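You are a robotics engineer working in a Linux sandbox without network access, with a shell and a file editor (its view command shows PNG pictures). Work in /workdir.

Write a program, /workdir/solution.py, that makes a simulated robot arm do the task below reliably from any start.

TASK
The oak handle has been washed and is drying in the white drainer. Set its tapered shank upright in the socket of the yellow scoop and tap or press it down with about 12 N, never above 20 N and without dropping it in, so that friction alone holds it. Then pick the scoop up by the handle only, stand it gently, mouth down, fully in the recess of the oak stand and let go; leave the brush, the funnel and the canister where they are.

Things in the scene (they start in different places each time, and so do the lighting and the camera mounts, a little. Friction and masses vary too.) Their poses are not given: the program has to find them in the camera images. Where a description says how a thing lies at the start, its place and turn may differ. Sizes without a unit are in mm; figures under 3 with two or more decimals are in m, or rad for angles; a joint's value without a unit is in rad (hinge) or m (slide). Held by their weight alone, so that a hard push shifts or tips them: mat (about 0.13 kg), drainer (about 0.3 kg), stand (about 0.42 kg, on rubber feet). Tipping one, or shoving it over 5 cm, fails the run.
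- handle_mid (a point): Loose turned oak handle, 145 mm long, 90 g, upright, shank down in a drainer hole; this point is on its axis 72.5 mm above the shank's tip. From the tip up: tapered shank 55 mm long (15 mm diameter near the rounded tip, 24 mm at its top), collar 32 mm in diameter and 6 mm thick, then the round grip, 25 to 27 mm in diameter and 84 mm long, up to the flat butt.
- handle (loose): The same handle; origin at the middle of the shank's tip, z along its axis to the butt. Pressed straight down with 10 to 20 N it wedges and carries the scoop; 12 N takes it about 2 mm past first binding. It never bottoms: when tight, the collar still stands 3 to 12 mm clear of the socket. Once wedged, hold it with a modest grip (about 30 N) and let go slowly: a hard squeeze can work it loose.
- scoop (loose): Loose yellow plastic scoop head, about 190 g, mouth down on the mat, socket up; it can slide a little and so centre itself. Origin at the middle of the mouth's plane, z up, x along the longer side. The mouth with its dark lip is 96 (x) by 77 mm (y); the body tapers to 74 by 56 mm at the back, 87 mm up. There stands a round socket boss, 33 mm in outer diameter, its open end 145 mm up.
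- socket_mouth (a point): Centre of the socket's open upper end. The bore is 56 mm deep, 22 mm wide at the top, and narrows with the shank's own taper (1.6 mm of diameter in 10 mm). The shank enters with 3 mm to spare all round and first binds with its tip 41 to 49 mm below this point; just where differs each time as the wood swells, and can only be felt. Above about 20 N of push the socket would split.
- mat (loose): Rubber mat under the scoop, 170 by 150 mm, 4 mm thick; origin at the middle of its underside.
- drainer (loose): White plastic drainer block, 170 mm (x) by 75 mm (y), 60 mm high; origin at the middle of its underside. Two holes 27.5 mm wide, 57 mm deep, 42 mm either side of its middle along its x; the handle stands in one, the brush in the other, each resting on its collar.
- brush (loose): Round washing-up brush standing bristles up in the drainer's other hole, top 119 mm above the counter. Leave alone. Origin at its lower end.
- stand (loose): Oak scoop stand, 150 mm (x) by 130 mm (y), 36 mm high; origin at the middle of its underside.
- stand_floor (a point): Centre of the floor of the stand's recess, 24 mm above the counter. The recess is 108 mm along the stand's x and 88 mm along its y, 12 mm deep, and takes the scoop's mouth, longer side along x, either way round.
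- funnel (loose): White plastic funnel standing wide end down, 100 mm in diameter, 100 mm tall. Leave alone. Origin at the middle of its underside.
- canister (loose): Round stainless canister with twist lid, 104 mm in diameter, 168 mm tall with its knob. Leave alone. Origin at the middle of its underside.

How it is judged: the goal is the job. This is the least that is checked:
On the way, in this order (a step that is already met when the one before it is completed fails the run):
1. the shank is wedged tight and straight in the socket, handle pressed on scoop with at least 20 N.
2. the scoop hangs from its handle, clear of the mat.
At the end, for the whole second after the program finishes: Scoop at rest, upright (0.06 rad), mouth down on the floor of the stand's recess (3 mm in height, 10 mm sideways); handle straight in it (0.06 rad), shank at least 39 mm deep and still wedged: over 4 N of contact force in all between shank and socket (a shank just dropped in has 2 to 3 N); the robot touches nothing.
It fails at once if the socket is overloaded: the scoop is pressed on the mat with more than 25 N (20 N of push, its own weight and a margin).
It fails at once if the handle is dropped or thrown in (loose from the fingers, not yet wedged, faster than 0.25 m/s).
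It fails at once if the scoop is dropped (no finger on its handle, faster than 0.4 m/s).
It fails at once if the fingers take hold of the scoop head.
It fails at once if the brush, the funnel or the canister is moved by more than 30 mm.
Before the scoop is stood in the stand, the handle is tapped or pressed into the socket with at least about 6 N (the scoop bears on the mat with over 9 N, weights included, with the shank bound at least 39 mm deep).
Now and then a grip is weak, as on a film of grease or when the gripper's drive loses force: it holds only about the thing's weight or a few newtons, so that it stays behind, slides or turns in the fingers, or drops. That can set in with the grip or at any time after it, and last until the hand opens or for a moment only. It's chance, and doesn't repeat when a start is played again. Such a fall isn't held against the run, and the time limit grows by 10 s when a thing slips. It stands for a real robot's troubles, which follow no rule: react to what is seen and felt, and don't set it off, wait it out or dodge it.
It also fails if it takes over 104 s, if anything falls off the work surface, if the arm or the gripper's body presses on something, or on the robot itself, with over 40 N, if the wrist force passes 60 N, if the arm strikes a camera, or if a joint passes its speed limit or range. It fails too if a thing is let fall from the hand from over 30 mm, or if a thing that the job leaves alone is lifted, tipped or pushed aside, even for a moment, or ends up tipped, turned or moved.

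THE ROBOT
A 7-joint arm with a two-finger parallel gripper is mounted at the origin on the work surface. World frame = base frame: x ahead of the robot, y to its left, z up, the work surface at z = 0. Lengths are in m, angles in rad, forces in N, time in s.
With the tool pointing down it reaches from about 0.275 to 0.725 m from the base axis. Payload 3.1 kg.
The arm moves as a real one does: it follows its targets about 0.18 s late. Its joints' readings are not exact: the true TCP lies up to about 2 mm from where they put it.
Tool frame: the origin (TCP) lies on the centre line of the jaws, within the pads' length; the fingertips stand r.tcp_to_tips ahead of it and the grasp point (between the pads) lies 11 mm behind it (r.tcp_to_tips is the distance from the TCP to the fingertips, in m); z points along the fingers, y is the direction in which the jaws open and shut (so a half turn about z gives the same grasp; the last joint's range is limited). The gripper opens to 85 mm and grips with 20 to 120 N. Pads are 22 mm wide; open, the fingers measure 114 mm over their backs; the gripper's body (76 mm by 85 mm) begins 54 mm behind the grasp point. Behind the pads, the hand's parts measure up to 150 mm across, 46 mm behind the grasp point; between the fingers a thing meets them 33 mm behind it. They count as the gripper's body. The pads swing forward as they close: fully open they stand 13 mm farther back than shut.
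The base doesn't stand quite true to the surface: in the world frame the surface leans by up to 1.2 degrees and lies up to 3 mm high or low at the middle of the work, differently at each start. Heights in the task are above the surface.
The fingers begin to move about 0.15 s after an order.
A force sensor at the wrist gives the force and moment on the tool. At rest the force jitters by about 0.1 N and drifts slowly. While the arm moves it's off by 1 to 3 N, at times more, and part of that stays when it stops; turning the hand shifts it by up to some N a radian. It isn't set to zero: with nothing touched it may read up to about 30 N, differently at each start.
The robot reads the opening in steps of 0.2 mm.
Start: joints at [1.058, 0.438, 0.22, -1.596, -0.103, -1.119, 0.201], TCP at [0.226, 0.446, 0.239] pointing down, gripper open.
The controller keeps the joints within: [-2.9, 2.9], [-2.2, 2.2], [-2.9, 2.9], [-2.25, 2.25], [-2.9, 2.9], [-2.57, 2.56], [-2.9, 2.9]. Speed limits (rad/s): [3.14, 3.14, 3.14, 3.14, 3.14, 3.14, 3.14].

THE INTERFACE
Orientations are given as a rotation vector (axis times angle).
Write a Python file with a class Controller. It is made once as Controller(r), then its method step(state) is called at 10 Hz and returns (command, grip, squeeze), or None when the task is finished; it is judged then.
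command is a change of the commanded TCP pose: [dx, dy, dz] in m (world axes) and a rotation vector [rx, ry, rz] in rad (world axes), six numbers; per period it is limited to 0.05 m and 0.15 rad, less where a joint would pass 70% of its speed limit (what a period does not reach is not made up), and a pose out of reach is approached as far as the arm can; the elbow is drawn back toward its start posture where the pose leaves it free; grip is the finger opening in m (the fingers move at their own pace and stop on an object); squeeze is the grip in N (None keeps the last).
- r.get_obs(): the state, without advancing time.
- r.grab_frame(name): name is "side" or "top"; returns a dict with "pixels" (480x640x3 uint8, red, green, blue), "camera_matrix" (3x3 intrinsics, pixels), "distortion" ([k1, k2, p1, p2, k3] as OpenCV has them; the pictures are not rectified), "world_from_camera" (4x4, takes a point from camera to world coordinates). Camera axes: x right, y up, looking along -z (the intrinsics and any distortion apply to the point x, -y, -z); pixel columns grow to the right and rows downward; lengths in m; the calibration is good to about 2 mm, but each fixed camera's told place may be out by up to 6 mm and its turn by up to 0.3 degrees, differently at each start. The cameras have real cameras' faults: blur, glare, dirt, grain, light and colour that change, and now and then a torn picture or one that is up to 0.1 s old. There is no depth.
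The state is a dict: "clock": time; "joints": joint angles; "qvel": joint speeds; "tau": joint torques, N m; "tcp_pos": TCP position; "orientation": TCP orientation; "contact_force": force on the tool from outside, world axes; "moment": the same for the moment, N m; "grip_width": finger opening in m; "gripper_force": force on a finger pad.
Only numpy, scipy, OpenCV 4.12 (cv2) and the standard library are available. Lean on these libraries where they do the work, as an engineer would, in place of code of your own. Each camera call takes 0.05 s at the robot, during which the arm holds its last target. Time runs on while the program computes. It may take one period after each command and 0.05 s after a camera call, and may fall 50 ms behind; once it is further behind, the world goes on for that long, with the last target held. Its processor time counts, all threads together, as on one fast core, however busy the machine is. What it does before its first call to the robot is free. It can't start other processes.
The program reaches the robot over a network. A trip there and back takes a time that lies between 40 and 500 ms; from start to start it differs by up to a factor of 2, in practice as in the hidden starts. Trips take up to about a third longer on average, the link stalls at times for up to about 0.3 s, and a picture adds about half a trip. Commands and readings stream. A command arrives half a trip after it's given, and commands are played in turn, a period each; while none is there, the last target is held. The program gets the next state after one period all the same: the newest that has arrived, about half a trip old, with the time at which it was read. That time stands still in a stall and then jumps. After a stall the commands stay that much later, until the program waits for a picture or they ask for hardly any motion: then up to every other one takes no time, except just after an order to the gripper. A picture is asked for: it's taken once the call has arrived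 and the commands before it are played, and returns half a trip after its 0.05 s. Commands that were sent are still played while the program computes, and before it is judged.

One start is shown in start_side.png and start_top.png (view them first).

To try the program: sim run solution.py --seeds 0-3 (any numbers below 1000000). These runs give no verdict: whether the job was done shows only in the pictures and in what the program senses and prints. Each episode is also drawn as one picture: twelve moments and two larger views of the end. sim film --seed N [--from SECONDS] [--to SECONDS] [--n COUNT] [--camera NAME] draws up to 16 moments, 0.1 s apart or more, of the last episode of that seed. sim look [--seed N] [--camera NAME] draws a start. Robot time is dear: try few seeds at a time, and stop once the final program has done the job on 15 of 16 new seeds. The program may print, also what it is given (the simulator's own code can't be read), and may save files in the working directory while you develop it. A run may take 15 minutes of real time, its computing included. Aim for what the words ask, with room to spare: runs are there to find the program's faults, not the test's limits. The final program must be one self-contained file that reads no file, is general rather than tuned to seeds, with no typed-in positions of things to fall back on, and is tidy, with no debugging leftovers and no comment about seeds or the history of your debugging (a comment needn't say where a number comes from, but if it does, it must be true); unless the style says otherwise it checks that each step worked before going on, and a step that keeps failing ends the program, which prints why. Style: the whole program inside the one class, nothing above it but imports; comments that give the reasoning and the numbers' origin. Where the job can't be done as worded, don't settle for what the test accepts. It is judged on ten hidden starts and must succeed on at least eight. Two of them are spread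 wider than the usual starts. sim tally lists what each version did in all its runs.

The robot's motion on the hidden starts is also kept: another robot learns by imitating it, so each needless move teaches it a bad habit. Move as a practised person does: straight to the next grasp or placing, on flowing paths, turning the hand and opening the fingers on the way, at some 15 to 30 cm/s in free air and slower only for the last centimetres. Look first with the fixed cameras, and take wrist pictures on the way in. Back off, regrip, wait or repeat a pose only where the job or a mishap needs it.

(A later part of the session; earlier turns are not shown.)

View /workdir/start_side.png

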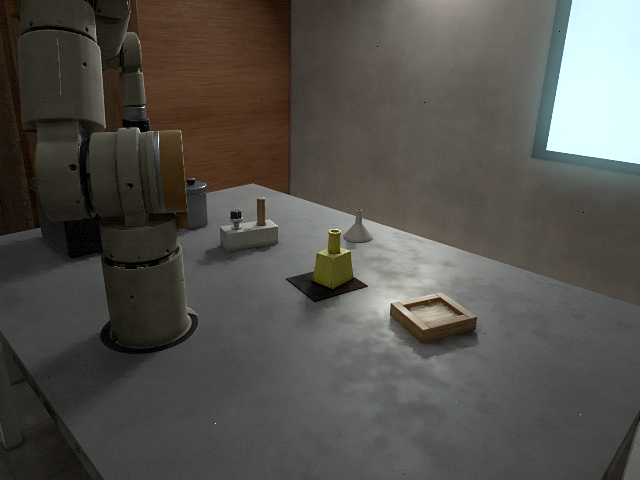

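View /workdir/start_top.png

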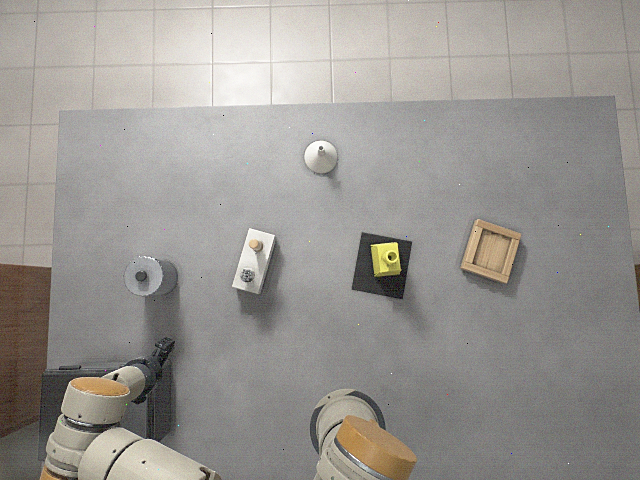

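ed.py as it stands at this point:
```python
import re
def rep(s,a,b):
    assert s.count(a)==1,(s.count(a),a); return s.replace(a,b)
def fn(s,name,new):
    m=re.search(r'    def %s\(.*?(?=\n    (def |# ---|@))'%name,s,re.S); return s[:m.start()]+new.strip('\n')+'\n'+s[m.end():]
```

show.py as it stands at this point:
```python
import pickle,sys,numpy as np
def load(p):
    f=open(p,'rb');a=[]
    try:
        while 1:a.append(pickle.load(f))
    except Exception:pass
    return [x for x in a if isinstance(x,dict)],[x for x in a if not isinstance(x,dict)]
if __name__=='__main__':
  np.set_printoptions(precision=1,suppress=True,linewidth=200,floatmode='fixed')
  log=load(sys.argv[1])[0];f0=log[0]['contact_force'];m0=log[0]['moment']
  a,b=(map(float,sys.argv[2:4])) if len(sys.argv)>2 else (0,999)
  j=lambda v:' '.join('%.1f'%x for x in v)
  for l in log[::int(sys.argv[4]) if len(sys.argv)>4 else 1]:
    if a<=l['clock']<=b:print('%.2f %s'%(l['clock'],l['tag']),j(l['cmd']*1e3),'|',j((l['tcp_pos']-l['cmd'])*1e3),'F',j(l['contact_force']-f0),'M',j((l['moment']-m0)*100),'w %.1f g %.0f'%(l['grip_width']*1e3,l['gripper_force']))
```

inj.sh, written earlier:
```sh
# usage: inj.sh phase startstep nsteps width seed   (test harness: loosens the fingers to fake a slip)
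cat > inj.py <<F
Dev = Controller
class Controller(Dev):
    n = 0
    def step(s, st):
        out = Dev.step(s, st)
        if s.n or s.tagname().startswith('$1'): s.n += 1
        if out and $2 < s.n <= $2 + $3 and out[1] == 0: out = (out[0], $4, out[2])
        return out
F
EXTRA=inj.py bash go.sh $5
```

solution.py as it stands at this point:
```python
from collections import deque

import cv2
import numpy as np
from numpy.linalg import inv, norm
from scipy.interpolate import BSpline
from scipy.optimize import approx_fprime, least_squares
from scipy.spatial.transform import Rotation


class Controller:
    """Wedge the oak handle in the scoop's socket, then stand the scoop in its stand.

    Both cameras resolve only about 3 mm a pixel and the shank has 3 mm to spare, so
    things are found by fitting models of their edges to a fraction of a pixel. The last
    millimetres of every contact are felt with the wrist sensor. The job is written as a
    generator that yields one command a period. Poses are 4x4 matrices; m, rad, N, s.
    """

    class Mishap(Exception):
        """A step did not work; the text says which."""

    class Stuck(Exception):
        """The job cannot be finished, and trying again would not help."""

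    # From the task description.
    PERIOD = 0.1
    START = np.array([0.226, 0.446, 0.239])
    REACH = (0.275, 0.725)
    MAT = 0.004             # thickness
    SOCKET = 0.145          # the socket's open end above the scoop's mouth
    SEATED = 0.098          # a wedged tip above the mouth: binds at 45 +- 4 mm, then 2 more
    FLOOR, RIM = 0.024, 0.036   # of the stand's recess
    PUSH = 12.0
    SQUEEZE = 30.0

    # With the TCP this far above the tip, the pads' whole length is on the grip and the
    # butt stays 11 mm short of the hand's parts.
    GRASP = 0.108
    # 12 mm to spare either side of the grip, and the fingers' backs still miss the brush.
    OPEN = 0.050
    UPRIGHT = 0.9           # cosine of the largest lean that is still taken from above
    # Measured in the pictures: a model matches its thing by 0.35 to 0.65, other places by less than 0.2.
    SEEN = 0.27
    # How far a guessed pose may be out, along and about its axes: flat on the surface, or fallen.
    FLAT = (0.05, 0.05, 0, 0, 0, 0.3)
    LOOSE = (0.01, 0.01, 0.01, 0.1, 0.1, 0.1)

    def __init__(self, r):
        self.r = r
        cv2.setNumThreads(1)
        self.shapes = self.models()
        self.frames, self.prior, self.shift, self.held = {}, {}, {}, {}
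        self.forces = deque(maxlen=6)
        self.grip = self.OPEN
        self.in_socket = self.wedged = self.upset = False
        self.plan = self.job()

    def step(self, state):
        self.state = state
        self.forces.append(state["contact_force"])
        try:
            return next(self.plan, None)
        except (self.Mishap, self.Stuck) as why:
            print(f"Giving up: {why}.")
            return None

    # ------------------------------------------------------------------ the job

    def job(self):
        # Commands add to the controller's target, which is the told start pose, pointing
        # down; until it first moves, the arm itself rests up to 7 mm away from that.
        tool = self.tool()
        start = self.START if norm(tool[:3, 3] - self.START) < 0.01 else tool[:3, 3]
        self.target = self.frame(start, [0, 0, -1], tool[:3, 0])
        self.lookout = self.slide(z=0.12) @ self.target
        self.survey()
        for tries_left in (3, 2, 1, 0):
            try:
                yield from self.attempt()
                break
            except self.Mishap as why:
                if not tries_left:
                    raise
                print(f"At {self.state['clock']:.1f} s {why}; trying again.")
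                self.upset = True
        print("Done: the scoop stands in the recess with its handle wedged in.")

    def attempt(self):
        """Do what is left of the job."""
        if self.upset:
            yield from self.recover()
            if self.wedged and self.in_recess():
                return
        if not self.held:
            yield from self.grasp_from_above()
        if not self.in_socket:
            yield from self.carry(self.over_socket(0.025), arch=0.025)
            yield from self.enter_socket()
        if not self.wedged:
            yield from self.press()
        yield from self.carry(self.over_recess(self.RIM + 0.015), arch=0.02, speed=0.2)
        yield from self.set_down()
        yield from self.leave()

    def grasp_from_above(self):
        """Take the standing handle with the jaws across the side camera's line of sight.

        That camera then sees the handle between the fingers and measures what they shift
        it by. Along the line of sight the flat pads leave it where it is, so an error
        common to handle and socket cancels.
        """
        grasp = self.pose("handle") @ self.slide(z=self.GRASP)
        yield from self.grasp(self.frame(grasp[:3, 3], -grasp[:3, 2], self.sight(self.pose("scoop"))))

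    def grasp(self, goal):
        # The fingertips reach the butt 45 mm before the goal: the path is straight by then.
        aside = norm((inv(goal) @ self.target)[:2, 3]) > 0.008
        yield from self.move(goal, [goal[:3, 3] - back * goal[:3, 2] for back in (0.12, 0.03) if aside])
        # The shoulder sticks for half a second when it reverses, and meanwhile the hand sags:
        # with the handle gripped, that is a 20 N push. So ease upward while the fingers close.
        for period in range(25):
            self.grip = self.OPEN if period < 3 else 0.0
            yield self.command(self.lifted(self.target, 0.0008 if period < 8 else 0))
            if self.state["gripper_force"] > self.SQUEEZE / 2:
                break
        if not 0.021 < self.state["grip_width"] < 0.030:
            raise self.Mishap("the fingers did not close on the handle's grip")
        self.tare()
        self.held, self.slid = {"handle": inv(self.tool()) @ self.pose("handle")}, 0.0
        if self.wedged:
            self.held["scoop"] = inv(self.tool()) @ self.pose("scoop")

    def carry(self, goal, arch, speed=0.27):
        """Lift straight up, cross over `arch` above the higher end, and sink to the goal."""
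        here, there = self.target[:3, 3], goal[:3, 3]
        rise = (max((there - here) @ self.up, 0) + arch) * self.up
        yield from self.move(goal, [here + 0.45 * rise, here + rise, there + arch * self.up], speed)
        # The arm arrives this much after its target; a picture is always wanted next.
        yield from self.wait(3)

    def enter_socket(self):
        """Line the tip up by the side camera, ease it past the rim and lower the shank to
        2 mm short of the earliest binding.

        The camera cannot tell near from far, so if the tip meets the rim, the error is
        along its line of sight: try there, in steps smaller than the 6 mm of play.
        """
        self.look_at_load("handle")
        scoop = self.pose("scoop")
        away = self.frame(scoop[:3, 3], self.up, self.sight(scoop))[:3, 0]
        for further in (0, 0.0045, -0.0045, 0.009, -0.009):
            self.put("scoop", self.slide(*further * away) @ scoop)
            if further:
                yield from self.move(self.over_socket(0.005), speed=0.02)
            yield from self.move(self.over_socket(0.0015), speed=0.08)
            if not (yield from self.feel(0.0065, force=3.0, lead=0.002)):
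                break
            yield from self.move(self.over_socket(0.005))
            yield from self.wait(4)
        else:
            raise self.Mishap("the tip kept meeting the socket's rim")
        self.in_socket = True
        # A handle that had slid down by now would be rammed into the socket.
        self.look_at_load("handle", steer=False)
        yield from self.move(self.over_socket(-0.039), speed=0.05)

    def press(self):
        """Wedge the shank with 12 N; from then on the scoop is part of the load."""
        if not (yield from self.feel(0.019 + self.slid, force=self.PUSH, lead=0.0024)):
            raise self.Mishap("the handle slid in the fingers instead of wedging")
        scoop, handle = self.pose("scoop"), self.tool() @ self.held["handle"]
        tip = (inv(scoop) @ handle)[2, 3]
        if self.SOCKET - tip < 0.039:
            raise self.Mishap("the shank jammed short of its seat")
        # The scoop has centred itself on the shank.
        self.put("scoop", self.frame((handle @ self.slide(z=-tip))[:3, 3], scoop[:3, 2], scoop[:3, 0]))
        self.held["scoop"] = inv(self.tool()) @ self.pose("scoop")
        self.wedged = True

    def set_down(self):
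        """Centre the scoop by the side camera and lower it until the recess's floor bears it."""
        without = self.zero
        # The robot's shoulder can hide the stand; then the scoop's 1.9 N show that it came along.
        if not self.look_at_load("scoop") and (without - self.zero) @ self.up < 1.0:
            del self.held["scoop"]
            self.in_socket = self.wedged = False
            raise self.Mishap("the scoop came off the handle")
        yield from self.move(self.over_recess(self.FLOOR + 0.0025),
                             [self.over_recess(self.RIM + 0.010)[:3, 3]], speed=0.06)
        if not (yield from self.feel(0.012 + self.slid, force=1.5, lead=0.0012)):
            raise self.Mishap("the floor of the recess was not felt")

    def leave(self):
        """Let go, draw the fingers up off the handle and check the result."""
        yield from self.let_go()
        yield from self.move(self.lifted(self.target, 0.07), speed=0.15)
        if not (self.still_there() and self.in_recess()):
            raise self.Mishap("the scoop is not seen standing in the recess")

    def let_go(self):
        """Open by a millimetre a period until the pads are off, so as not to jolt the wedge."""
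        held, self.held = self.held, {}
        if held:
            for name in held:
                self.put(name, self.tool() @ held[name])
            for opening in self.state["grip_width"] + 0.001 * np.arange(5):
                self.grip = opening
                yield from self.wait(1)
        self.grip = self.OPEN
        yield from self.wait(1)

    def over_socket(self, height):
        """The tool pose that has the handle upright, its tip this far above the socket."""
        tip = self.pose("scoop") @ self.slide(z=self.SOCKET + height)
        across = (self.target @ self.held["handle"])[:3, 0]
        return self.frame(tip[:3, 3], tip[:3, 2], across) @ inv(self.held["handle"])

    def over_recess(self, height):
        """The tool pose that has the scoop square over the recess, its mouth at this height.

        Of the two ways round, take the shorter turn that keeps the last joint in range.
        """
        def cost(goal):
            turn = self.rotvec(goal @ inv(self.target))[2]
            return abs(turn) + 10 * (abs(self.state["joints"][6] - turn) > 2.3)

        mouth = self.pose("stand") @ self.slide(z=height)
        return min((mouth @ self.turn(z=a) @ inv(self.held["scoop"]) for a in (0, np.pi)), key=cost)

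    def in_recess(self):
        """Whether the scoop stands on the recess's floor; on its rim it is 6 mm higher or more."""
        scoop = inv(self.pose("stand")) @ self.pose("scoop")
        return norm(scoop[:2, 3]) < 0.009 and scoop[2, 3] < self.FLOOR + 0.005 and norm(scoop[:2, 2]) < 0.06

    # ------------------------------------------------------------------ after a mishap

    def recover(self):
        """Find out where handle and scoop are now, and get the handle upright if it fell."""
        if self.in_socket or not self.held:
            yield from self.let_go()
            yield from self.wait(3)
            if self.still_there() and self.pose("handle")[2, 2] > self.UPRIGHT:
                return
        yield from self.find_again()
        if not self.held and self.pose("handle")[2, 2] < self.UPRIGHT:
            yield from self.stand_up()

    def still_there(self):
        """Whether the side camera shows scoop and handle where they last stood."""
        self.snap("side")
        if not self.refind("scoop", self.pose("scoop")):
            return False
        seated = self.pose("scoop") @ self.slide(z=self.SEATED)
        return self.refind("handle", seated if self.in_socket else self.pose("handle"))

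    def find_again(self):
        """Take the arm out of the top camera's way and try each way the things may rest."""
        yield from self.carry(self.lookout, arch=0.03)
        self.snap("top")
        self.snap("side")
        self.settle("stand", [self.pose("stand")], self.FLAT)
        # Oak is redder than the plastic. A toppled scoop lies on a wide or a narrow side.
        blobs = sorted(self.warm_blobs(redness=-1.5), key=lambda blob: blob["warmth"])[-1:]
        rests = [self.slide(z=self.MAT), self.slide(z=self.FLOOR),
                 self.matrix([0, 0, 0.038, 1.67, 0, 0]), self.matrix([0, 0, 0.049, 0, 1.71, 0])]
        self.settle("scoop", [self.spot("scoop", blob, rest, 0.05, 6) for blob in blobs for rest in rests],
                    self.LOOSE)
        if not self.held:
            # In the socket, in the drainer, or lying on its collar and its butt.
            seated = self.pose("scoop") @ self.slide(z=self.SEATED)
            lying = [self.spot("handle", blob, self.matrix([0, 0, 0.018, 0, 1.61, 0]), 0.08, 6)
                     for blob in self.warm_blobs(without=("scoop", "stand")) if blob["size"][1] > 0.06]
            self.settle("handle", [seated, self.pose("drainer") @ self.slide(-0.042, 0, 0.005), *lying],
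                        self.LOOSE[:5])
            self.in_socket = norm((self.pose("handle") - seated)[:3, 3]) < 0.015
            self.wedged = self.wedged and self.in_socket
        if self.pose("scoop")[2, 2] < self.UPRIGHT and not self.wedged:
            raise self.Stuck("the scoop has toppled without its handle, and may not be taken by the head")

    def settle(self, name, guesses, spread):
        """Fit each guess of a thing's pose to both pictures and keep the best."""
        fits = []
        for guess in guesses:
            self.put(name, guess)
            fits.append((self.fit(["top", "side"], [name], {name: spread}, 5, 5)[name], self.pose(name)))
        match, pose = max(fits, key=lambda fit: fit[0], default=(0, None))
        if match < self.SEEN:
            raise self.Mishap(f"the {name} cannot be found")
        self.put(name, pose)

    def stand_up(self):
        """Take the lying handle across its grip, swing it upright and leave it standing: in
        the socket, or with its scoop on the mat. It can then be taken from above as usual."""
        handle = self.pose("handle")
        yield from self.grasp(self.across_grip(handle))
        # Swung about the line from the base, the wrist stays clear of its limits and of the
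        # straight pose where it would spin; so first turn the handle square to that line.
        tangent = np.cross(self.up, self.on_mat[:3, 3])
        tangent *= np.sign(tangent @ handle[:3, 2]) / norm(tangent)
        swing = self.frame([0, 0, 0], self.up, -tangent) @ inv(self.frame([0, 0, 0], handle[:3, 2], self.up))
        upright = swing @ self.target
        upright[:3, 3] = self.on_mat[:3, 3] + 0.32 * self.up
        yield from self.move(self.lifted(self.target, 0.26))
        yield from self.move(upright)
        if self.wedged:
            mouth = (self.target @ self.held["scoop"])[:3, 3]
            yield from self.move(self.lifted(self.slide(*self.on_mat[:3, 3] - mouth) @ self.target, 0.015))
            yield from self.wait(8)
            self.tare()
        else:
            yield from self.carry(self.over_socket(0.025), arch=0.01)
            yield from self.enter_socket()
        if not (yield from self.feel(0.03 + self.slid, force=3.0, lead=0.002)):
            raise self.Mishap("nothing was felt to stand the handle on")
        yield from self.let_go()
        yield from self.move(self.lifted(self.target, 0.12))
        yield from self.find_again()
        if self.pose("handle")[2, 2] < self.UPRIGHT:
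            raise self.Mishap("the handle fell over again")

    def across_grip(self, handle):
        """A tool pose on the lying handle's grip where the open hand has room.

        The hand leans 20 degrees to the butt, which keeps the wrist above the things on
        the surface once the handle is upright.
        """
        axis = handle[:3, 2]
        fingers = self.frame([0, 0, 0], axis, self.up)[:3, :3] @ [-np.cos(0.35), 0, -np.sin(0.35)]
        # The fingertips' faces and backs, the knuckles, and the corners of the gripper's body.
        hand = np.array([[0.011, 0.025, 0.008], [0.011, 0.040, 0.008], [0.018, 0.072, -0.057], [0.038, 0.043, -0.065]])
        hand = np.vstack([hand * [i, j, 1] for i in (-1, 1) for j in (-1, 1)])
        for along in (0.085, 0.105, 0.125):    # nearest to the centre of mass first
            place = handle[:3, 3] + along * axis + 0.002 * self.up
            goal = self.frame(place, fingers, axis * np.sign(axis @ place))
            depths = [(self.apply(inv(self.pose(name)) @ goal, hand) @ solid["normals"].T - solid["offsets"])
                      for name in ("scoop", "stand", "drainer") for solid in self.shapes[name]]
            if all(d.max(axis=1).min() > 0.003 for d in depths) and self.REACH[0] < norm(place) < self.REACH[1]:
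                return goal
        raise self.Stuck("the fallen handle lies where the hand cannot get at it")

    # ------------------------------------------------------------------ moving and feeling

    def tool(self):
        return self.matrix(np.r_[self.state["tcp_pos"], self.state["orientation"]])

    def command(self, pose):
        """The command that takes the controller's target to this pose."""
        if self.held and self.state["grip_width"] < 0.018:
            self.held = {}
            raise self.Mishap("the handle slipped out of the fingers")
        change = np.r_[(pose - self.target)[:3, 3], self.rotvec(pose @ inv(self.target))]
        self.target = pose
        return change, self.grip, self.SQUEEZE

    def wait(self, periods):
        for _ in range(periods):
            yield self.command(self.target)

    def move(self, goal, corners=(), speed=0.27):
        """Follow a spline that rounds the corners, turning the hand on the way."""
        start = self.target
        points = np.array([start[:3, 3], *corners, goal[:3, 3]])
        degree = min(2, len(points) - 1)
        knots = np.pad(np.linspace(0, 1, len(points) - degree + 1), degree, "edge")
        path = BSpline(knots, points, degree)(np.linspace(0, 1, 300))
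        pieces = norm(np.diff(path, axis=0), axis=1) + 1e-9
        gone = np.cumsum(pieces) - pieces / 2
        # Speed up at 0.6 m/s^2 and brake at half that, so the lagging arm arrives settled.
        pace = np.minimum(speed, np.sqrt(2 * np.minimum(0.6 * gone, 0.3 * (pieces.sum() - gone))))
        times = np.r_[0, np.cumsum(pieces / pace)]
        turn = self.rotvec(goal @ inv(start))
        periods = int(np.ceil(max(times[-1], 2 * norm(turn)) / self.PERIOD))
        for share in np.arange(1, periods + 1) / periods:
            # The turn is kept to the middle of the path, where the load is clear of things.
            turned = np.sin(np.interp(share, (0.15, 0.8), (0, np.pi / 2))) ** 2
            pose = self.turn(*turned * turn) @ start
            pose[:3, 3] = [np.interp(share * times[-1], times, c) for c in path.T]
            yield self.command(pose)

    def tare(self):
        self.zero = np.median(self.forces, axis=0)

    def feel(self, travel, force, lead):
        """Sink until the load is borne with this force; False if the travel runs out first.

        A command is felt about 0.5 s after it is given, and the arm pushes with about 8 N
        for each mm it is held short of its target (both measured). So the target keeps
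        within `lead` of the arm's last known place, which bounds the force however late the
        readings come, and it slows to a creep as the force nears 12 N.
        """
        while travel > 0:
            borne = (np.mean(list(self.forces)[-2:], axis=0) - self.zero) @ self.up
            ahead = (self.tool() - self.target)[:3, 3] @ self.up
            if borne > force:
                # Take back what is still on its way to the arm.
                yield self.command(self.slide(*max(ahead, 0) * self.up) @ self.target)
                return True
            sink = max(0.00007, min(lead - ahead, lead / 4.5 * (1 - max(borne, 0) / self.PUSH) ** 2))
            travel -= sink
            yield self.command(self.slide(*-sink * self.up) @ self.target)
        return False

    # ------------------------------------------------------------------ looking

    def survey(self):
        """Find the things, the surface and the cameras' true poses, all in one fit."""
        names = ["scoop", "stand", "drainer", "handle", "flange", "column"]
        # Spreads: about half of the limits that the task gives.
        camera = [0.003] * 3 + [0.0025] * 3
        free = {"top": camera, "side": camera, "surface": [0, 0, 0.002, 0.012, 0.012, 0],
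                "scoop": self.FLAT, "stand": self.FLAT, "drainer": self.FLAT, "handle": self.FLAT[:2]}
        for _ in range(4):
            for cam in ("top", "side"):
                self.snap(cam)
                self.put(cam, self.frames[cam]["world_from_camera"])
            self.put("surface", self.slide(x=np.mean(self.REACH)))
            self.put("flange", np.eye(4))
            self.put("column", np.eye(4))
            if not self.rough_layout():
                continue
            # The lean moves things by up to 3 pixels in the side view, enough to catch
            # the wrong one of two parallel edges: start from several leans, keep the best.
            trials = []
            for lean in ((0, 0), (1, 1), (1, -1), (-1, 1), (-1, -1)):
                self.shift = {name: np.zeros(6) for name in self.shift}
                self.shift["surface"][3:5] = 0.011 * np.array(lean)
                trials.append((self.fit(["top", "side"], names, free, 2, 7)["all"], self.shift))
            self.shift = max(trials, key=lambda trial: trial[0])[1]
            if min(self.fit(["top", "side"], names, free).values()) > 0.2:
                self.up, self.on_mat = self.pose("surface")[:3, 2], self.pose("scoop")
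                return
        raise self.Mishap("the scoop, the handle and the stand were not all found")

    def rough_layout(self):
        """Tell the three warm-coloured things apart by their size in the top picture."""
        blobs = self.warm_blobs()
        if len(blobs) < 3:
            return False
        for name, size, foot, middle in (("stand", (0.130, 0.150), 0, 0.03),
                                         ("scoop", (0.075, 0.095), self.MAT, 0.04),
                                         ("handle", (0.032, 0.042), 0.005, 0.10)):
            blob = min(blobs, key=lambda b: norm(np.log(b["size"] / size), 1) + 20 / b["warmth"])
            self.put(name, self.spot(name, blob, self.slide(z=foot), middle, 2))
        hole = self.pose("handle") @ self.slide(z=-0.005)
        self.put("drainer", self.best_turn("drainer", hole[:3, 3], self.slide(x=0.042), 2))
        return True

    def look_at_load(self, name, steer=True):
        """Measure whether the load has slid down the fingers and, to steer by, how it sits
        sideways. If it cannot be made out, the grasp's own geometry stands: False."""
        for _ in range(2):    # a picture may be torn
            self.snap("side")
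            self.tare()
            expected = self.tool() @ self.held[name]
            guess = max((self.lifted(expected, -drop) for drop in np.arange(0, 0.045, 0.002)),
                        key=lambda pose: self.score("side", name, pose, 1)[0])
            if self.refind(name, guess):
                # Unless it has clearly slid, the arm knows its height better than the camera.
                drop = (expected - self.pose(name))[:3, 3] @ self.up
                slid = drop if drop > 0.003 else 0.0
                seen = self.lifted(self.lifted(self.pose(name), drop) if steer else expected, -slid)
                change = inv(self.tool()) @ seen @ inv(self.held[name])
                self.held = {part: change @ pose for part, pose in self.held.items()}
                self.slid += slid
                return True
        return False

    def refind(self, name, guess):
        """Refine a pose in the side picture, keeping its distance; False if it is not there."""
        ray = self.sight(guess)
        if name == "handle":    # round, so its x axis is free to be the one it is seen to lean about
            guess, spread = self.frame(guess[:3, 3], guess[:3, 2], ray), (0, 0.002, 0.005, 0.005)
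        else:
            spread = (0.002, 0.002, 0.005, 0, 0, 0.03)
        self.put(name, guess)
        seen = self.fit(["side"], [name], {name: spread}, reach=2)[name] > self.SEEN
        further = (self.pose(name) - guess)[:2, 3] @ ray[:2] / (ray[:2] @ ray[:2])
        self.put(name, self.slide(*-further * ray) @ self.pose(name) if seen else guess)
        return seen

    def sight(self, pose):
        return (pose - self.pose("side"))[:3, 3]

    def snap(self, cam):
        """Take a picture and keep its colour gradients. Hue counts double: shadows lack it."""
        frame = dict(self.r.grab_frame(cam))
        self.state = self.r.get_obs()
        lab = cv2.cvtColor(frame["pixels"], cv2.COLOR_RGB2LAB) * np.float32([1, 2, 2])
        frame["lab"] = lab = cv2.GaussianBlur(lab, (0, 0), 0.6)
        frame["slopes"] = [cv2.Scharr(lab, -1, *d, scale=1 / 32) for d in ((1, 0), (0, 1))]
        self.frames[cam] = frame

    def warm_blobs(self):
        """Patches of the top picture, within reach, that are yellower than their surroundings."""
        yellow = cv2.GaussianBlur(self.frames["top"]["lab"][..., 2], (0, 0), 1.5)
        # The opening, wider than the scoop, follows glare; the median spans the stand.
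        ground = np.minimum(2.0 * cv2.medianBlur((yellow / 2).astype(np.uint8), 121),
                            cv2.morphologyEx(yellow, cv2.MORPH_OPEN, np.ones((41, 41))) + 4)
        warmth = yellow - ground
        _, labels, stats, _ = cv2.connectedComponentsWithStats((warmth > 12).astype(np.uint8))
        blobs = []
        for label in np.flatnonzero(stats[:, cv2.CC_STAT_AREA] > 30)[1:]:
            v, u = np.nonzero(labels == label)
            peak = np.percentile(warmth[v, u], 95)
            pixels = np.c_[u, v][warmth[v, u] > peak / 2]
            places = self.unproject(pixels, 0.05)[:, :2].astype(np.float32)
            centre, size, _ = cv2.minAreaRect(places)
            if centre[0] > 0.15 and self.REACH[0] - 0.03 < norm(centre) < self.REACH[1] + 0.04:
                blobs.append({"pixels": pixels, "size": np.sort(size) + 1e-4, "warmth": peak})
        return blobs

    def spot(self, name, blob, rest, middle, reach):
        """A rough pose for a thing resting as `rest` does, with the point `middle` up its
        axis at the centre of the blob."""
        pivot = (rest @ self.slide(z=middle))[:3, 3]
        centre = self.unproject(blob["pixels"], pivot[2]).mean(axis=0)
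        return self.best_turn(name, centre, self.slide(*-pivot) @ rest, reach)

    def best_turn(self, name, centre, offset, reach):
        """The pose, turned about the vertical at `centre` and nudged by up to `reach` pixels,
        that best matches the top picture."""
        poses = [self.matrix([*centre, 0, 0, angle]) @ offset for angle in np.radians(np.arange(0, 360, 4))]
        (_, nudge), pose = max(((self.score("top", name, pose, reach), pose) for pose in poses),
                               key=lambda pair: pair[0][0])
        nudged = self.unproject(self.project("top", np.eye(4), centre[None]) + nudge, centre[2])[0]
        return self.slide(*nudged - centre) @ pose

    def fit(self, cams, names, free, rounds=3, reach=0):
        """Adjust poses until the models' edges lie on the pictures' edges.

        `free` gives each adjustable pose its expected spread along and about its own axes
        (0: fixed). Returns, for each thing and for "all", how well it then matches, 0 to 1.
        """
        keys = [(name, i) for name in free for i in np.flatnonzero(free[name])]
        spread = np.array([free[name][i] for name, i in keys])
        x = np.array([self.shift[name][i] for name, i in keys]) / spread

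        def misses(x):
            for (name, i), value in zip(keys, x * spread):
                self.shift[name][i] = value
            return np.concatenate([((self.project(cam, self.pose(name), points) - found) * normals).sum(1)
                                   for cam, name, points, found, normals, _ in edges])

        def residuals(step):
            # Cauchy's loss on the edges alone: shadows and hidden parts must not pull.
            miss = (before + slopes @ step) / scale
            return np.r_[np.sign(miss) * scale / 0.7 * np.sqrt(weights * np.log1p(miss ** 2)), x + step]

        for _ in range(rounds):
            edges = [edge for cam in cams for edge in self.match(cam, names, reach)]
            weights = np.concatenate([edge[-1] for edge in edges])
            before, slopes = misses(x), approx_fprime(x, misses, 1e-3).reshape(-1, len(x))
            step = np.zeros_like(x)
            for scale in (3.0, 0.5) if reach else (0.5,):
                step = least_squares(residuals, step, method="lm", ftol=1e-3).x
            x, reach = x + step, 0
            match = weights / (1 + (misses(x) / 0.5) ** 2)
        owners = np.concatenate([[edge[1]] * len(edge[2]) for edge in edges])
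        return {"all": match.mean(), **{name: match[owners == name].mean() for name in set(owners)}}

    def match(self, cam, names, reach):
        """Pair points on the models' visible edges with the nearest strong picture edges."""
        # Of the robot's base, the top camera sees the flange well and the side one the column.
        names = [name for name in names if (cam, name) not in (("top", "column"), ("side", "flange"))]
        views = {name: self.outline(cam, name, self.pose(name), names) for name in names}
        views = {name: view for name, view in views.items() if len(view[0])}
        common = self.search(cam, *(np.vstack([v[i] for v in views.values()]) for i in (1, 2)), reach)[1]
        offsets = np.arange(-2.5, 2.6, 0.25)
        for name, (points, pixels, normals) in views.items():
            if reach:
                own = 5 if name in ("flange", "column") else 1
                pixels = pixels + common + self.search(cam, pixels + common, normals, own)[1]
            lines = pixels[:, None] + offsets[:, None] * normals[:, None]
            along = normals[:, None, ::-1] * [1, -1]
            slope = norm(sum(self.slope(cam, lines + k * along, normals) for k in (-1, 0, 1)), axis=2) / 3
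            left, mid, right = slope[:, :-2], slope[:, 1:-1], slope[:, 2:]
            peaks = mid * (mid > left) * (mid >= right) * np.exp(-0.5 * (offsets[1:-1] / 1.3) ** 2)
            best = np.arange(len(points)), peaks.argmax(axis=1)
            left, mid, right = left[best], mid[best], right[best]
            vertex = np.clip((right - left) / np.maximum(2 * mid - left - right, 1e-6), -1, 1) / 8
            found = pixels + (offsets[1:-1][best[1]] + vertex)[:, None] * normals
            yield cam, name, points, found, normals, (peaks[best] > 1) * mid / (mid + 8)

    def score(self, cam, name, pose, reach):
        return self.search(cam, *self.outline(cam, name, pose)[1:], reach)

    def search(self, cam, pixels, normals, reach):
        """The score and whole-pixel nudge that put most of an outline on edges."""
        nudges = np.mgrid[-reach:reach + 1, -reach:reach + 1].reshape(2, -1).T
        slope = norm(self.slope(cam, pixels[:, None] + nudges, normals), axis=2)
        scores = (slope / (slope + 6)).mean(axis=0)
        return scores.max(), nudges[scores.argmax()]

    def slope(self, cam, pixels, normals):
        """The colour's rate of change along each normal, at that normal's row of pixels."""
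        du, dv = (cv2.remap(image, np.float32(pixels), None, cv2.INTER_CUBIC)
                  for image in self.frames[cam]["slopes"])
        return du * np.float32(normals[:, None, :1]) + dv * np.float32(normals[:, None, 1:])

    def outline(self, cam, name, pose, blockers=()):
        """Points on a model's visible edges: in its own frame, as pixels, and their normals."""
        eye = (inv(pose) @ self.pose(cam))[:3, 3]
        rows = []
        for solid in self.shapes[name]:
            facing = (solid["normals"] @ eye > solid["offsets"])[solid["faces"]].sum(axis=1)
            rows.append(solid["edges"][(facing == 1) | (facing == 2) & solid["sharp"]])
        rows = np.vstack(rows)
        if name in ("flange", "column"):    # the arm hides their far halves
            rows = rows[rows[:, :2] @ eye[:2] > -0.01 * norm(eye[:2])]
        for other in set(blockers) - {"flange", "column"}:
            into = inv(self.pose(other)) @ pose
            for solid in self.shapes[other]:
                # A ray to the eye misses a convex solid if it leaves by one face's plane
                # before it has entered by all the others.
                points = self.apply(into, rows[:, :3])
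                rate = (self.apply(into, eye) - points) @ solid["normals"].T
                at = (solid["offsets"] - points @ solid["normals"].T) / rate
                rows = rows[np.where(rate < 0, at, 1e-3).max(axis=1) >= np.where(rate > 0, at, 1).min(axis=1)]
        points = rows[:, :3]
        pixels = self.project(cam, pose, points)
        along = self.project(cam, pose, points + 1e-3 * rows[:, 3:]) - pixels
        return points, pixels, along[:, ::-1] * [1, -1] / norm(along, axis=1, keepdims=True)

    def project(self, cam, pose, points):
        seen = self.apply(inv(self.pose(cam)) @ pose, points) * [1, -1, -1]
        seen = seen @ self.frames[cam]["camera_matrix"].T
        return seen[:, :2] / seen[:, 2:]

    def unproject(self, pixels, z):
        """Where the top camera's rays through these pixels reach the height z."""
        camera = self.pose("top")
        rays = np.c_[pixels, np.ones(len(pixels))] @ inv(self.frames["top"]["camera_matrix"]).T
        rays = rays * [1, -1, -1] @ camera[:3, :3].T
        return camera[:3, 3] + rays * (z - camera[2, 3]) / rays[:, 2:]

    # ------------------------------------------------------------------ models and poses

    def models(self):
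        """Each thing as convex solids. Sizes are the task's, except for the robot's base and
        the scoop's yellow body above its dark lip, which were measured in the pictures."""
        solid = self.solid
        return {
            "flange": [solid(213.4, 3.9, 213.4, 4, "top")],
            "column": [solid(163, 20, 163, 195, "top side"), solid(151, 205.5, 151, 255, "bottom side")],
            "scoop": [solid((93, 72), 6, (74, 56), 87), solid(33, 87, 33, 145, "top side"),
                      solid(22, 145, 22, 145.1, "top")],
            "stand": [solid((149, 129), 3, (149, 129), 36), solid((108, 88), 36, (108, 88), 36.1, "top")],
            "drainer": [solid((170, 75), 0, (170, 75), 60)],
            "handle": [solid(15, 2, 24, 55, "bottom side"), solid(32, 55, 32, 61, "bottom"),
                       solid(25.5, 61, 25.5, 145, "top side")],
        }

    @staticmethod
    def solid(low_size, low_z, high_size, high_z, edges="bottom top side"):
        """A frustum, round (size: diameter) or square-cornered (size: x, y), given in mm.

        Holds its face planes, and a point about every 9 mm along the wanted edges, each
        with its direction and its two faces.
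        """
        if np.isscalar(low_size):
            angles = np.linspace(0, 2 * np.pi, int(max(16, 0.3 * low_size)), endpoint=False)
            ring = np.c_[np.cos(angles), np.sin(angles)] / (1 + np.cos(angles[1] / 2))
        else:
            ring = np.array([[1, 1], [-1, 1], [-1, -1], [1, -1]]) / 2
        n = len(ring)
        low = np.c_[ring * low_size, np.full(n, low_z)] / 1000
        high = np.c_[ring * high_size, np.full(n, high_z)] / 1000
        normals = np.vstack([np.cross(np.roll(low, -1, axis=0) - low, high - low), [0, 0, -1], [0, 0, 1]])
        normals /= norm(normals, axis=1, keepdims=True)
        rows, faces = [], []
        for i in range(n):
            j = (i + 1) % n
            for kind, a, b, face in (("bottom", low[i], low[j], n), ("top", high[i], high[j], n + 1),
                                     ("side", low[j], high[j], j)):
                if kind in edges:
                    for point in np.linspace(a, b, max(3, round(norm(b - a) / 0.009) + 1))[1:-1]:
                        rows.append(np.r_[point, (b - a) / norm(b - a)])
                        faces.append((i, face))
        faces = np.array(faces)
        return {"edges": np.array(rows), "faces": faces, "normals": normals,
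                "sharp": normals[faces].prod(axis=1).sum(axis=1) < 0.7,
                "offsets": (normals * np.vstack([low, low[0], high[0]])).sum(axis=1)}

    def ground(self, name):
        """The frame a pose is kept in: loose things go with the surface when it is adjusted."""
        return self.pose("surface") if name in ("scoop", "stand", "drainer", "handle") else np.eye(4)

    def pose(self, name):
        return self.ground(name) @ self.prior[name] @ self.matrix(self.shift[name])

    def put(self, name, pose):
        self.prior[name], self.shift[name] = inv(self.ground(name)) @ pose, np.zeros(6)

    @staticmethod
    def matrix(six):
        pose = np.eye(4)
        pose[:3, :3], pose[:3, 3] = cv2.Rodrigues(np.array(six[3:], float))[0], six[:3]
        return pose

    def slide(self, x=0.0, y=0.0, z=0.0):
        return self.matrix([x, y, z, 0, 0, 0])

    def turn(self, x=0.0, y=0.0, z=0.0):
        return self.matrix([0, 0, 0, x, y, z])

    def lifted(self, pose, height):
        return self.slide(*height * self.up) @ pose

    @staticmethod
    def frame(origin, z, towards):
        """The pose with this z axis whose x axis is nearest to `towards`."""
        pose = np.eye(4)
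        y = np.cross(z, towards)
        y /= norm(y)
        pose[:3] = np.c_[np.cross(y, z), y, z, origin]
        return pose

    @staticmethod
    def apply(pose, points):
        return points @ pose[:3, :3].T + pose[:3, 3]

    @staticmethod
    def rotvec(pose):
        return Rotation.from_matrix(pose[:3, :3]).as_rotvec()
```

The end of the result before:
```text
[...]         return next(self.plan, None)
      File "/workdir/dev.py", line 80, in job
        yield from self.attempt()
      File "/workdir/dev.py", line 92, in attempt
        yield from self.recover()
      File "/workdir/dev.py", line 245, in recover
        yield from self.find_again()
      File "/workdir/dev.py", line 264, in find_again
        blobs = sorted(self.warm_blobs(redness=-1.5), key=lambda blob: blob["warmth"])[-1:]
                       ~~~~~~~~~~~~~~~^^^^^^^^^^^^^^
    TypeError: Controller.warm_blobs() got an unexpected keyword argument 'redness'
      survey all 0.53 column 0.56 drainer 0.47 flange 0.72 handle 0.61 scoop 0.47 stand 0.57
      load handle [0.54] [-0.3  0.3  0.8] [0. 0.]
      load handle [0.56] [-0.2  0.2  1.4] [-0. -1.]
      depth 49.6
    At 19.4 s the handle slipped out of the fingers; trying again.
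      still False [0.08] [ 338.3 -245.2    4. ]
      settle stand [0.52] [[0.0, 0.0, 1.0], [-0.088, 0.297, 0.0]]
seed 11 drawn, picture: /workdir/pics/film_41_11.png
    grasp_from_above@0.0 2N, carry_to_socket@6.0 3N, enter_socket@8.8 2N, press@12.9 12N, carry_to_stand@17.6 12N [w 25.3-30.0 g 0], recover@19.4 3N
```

```bash
cd /workdir; cp data/r9.pkl data/drop9.pkl; cp data/r11.pkl data/drop11.pkl; python3 - <<'E'
from ed import *
s=open('solution.py').read()
s=rep(s,'''    def warm_blobs(self):
        """Patches of the top picture, within reach, that are yellower than their surroundings."""
        yellow = cv2.GaussianBlur(self.frames["top"]["lab"][..., 2], (0, 0), 1.5)
''','''    def warm_blobs(self, redness=0.0, without=()):
        """Patches of the top picture, within reach, that are yellower than their surroundings.
        Red counts with the weight `redness`; the things named in `without` are masked."""
        lab = cv2.GaussianBlur(self.frames["top"]["lab"], (0, 0), 1.5)
        yellow = lab[..., 2] + redness * (lab[..., 1] - 256)
''')
s=rep(s,'''        warmth = yellow - ground
''','''        warmth = yellow - ground
        for name in without:
            hull = cv2.convexHull(np.int32(self.outline("top", name, self.pose(name))[1].round()))
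            cv2.fillConvexPoly(warmth, hull, 0)
            cv2.polylines(warmth, [hull], True, 0, thickness=7)
''')
open('solution.py','w').write(s)
E
wc -l solution.py; grep -c "    def " solution.py
cat > off2.py <<'E'
import sys,time,numpy as np
from show import load
exec(open('solution.py').read()+open('devtail.py').read())
Controller.dump=lambda s,x:None
for n,w in(('drop9',False),('drop11',True)):
    L,P=load(f'data/{n}.pkl')
    class R:
        fr={p[1]:p[2] for p in P[:2]}
        def grab_frame(s,c):return s.fr[c]
        def get_obs(s):return L[0]
    c=Controller(R());c.survey();R.fr={p[1]:p[2] for p in P[-2:]};c.wedged=w;c.carry=lambda *a,**k:iter(());c.lookout=None
    t=time.process_time();list(c.find_again());print(time.process_time()-t,c.in_socket,c.wedged)
    print(c.across_grip(c.pose('handle')).round(3))
E
OMP_NUM_THREADS=1 python3 off2.py
```

```text
731 solution.py
59
  survey all 0.55 column 0.61 drainer 0.50 flange 0.71 handle 0.49 scoop 0.54 stand 0.58
  settle stand [0.58] [[-0.0, -0.0, 1.0], [-0.031, -0.379, 0.0]]
  settle scoop [0.53, 0.53, 0.26, 0.31] [[0.004, 0.005, 1.0], [0.103, 0.041, 0.004]]
  settle handle [0.23, 0.23, 0.54, 0.26, 0.25] [[0.133, -0.99, -0.04], [-0.084, 0.161, 0.019]]
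1.4189925090000002 False False
[[-0.116  0.991 -0.066  0.427]
 [ 0.917  0.133  0.376  0.077]
 [ 0.381 -0.017 -0.924  0.019]
 [ 0.     0.     0.     1.   ]]
  survey all 0.53 column 0.56 drainer 0.47 flange 0.72 handle 0.61 scoop 0.47 stand 0.57
  settle stand [0.52] [[0.0, 0.0, 1.0], [-0.088, 0.297, 0.0]]
  settle scoop [0.28, 0.27, 0.54, 0.38] [[-0.025, 0.993, -0.112], [0.087, 0.131, 0.04]]
  settle handle [0.28, 0.19, 0.26] [[-0.032, 0.987, -0.155], [0.087, 0.223, 0.014]]
Traceback (most recent call last):
  File "/workdir/off2.py", line 12, in <module>
    t=time.process_time();list(c.find_again());print(time.process_time()-t,c.in_socket,c.wedged)
                          ~~~~^^^^^^^^^^^^^^^^
  File "<string>", line 279, in find_again
Controller.Stuck: the scoop has toppled without its handle, and may not be taken by the head
```

```bash
cd /workdir; python3 - <<'E'
from ed import *
s=open('solution.py').read()
s=rep(s,'''        views = {name: self.outline(cam, name, self.pose(name), names) for name in names}
        views = {name: view for name, view in views.items() if len(view[0])}
''','''        blockers = {"scoop", "stand", "drainer"} | ({"handle"} & set(names))
        views = {name: self.outline(cam, name, self.pose(name), blockers) for name in names}
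        views = {name: view for name, view in views.items() if len(view[0])}
        if not views:
            return
''')
s=rep(s,'for other in set(blockers) - {"flange", "column"}:','for other in blockers:')
s=rep(s,'''            weights = np.concatenate([edge[-1]''','''            if not edges:
                return dict.fromkeys(["all", *names], 0.0)
            weights = np.concatenate([edge[-1]''')
s=rep(s,'''other places by less than 0.2.
    SEEN = 0.27''','''bare places by under 0.3.
    SEEN = 0.3''')
open('solution.py','w').write(s)
E
OMP_NUM_THREADS=1 python3 off2.py && (bash inj.sh carry_to_socket 11 4 0.03 9; bash inj.sh carry_to_stand 9 4 0.03 11)
```

```text
  survey all 0.55 column 0.61 drainer 0.50 flange 0.71 handle 0.49 scoop 0.54 stand 0.58
  settle stand [0.58] [[-0.0, -0.0, 1.0], [-0.031, -0.379, 0.0]]
  settle scoop [0.53, 0.53, 0.26, 0.31] [[0.004, 0.005, 1.0], [0.103, 0.041, 0.004]]
  settle handle [0.29, 0.27, 0.54, 0.26, 0.25] [[0.133, -0.99, -0.04], [-0.084, 0.161, 0.019]]
1.1734874530000001 False False
[[-0.116  0.991 -0.066  0.427]
 [ 0.917  0.133  0.376  0.077]
 [ 0.381 -0.017 -0.924  0.019]
 [ 0.     0.     0.     1.   ]]
  survey all 0.53 column 0.56 drainer 0.47 flange 0.72 handle 0.61 scoop 0.47 stand 0.57
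  settle stand [0.52] [[0.0, 0.0, 1.0], [-0.088, 0.297, 0.0]]
  settle scoop [0.28, 0.27, 0.54, 0.38] [[-0.025, 0.993, -0.112], [0.087, 0.131, 0.04]]
  settle handle [0.48, 0.23, 0.29] [[-0.046, 0.995, -0.091], [0.086, 0.222, 0.027]]
0.7959836929999997 True True
[[-0.039  0.999  0.026  0.582]
 [ 0.9    0.047 -0.433  0.307]
 [-0.433  0.007 -0.901  0.017]
 [ 0.     0.     0.     1.   ]]
seed 9: ran (78.78 s, 3.44 s of it while the program computed)
  peaks (forces smoothed over 0.04 s; joint_speed as a share of its limit): {'wrist_N': 27.18, 'joint_speed': 0.56}
      survey all 0.55 column 0.61 drainer 0.50 flange 0.71 handle 0.48 scoop 0.54 stand 0.58
    At 6.4 s the handle slipped out of the fingers; trying again.
      still False [0.54, 0.16] [-264.9 -353.6    3.8]
      settle stand [0.58] [[0.0, 0.0, 1.0], [-0.031, -0.379, 0.0]]
      settle scoop [0.53, 0.53, 0.21, 0.33] [[-0.0, 0.003, 1.0], [0.104, 0.042, 0.004]]
      settle handle [0.21, 0.26, 0.34, 0.56] [[0.125, -0.991, -0.041], [-0.083, 0.163, 0.019]]
      load handle [0.53] [ 0.  -0.1 -0.7] [-1. -1.]
      load handle [0.47] [ 0.2 -0.2  0.9] [0. 1.]
      settle stand [0.58] [[0.0, 0.0, 1.0], [-0.031, -0.379, 0.0]]
      settle scoop [0.53, 0.53, 0.21, 0.27] [[0.003, 0.009, 1.0], [0.103, 0.041, 0.004]]
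      settle handle [0.51, 0.28, 0.31] [[0.028, 0.014, 1.0], [0.1, 0.041, 0.098]]
      depth 53.4
      load scoop [0.15, 0.17] [ -0.7  -0.1 -42. ] -0.0
    At 48.3 s the scoop came off the handle; trying again.
      settle stand [0.58] [[0.0, 0.0, 1.0], [-0.031, -0.379, 0.0]]
      settle scoop [0.56, 0.55, 0.27, 0.34] [[0.001, 0.006, 1.0], [0.099, 0.044, 0.004]]
      load handle [0.46] [-0.3  0.3  2.6] [-0.  0.]
      load handle [0.48] [ 0.4 -0.4  2.9] [ 0. -0.]
      depth 51.2
      load scoop [0.43] [-1.   1.4 -1.2] 7.0
      floor at 10.0
      still True [0.41, 0.4] [ 1.7  1.9 30.7]
    At 75.9 s the scoop is not seen standing in the recess; trying again.
      still True [0.37, 0.41] [ 1.7  1.5 24. ]
    Done: the scoop stands in the recess with its handle wedged in.
seed 9 drawn, picture: /workdir/pics/film_42_9.png
    grasp_from_above@0.0 1N, carry_to_socket@4.4 2N [w 25.3-30.0 g 0], recover@6.4 6N, grasp_from_above@35.4 1N, press@41.1 13N, carry_to_stand@44.3 6N [w 25.3-25.8 g 6], recover@47.6 3N, carry_to_socket@52.9 3N, enter_socket@57.5 2N, press@62.1 12N, carry_to_stand@69.5 12N, set_down@72.8 11N, leave@74.0 27N, recover@75.5 1N
seed 11: ran (55.69 s, 2.78 s of it while the program computed)
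  peaks (forces smoothed over 0.04 s; joint_speed as a share of its limit): {'wrist_N': 12.84, 'joint_speed': 0.44}
      survey all 0.53 column 0.56 drainer 0.47 flange 0.72 handle 0.61 scoop 0.47 stand 0.57
      load handle [0.51] [-0.4  0.5 -2.6] [-1. -0.]
      load handle [0.52] [-0.1  0.1 -2. ] [0. 0.]
      depth 46.3
    At 19.6 s the handle slipped out of the fingers; trying again.
      still False [0.08] [ 337.8 -245.1    4. ]
      settle stand [0.56] [[0.0, 0.0, 1.0], [-0.088, 0.297, 0.0]]
      settle scoop [0.26, 0.22, 0.53, 0.39] [[-0.046, 0.992, -0.118], [0.088, 0.138, 0.04]]
      settle handle [0.46, 0.18, 0.32] [[-0.077, 0.993, -0.093], [0.087, 0.233, 0.027]]
    At 44.0 s nothing was felt to stand the handle on; trying again.
      still False [0.25] [ 337.  -245.2   -9.6]
      settle stand [0.57] [[0.0, 0.0, 1.0], [-0.088, 0.297, 0.0]]
      settle scoop [0.25, 0.24, 0.56, 0.37] [[-0.387, -0.907, -0.164], [0.146, -0.11, 0.043]]
      settle handle [0.12, 0.21] [[0.001, 0.067, 0.998], [-0.07, -0.268, 0.017]]
    At 49.9 s the handle cannot be found; trying again.
      still False [0.54, 0.12] [ 342.2 -322.1   42.6]
      settle stand [0.58] [[0.0, 0.0, 1.0], [-0.088, 0.297, 0.0]]
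      settle scoop [0.25, 0.24, 0.57, 0.37] [[-0.387, -0.907, -0.164], [0.146, -0.11, 0.043]]
      settle handle [0.12, 0.21] [[-0.003, 0.066, 0.998], [-0.069, -0.268, 0.017]]
    Giving up: the handle cannot be found.
seed 11 drawn, picture: /workdir/pics/film_43_11.png
    grasp_from_above@0.0 2N, carry_to_socket@6.0 3N [w 25.3-25.8 g 8], enter_socket@8.8 1N, press@12.8 12N, carry_to_stand@17.9 13N [w 25.3-30.0 g 0], recover@19.6 4N
```

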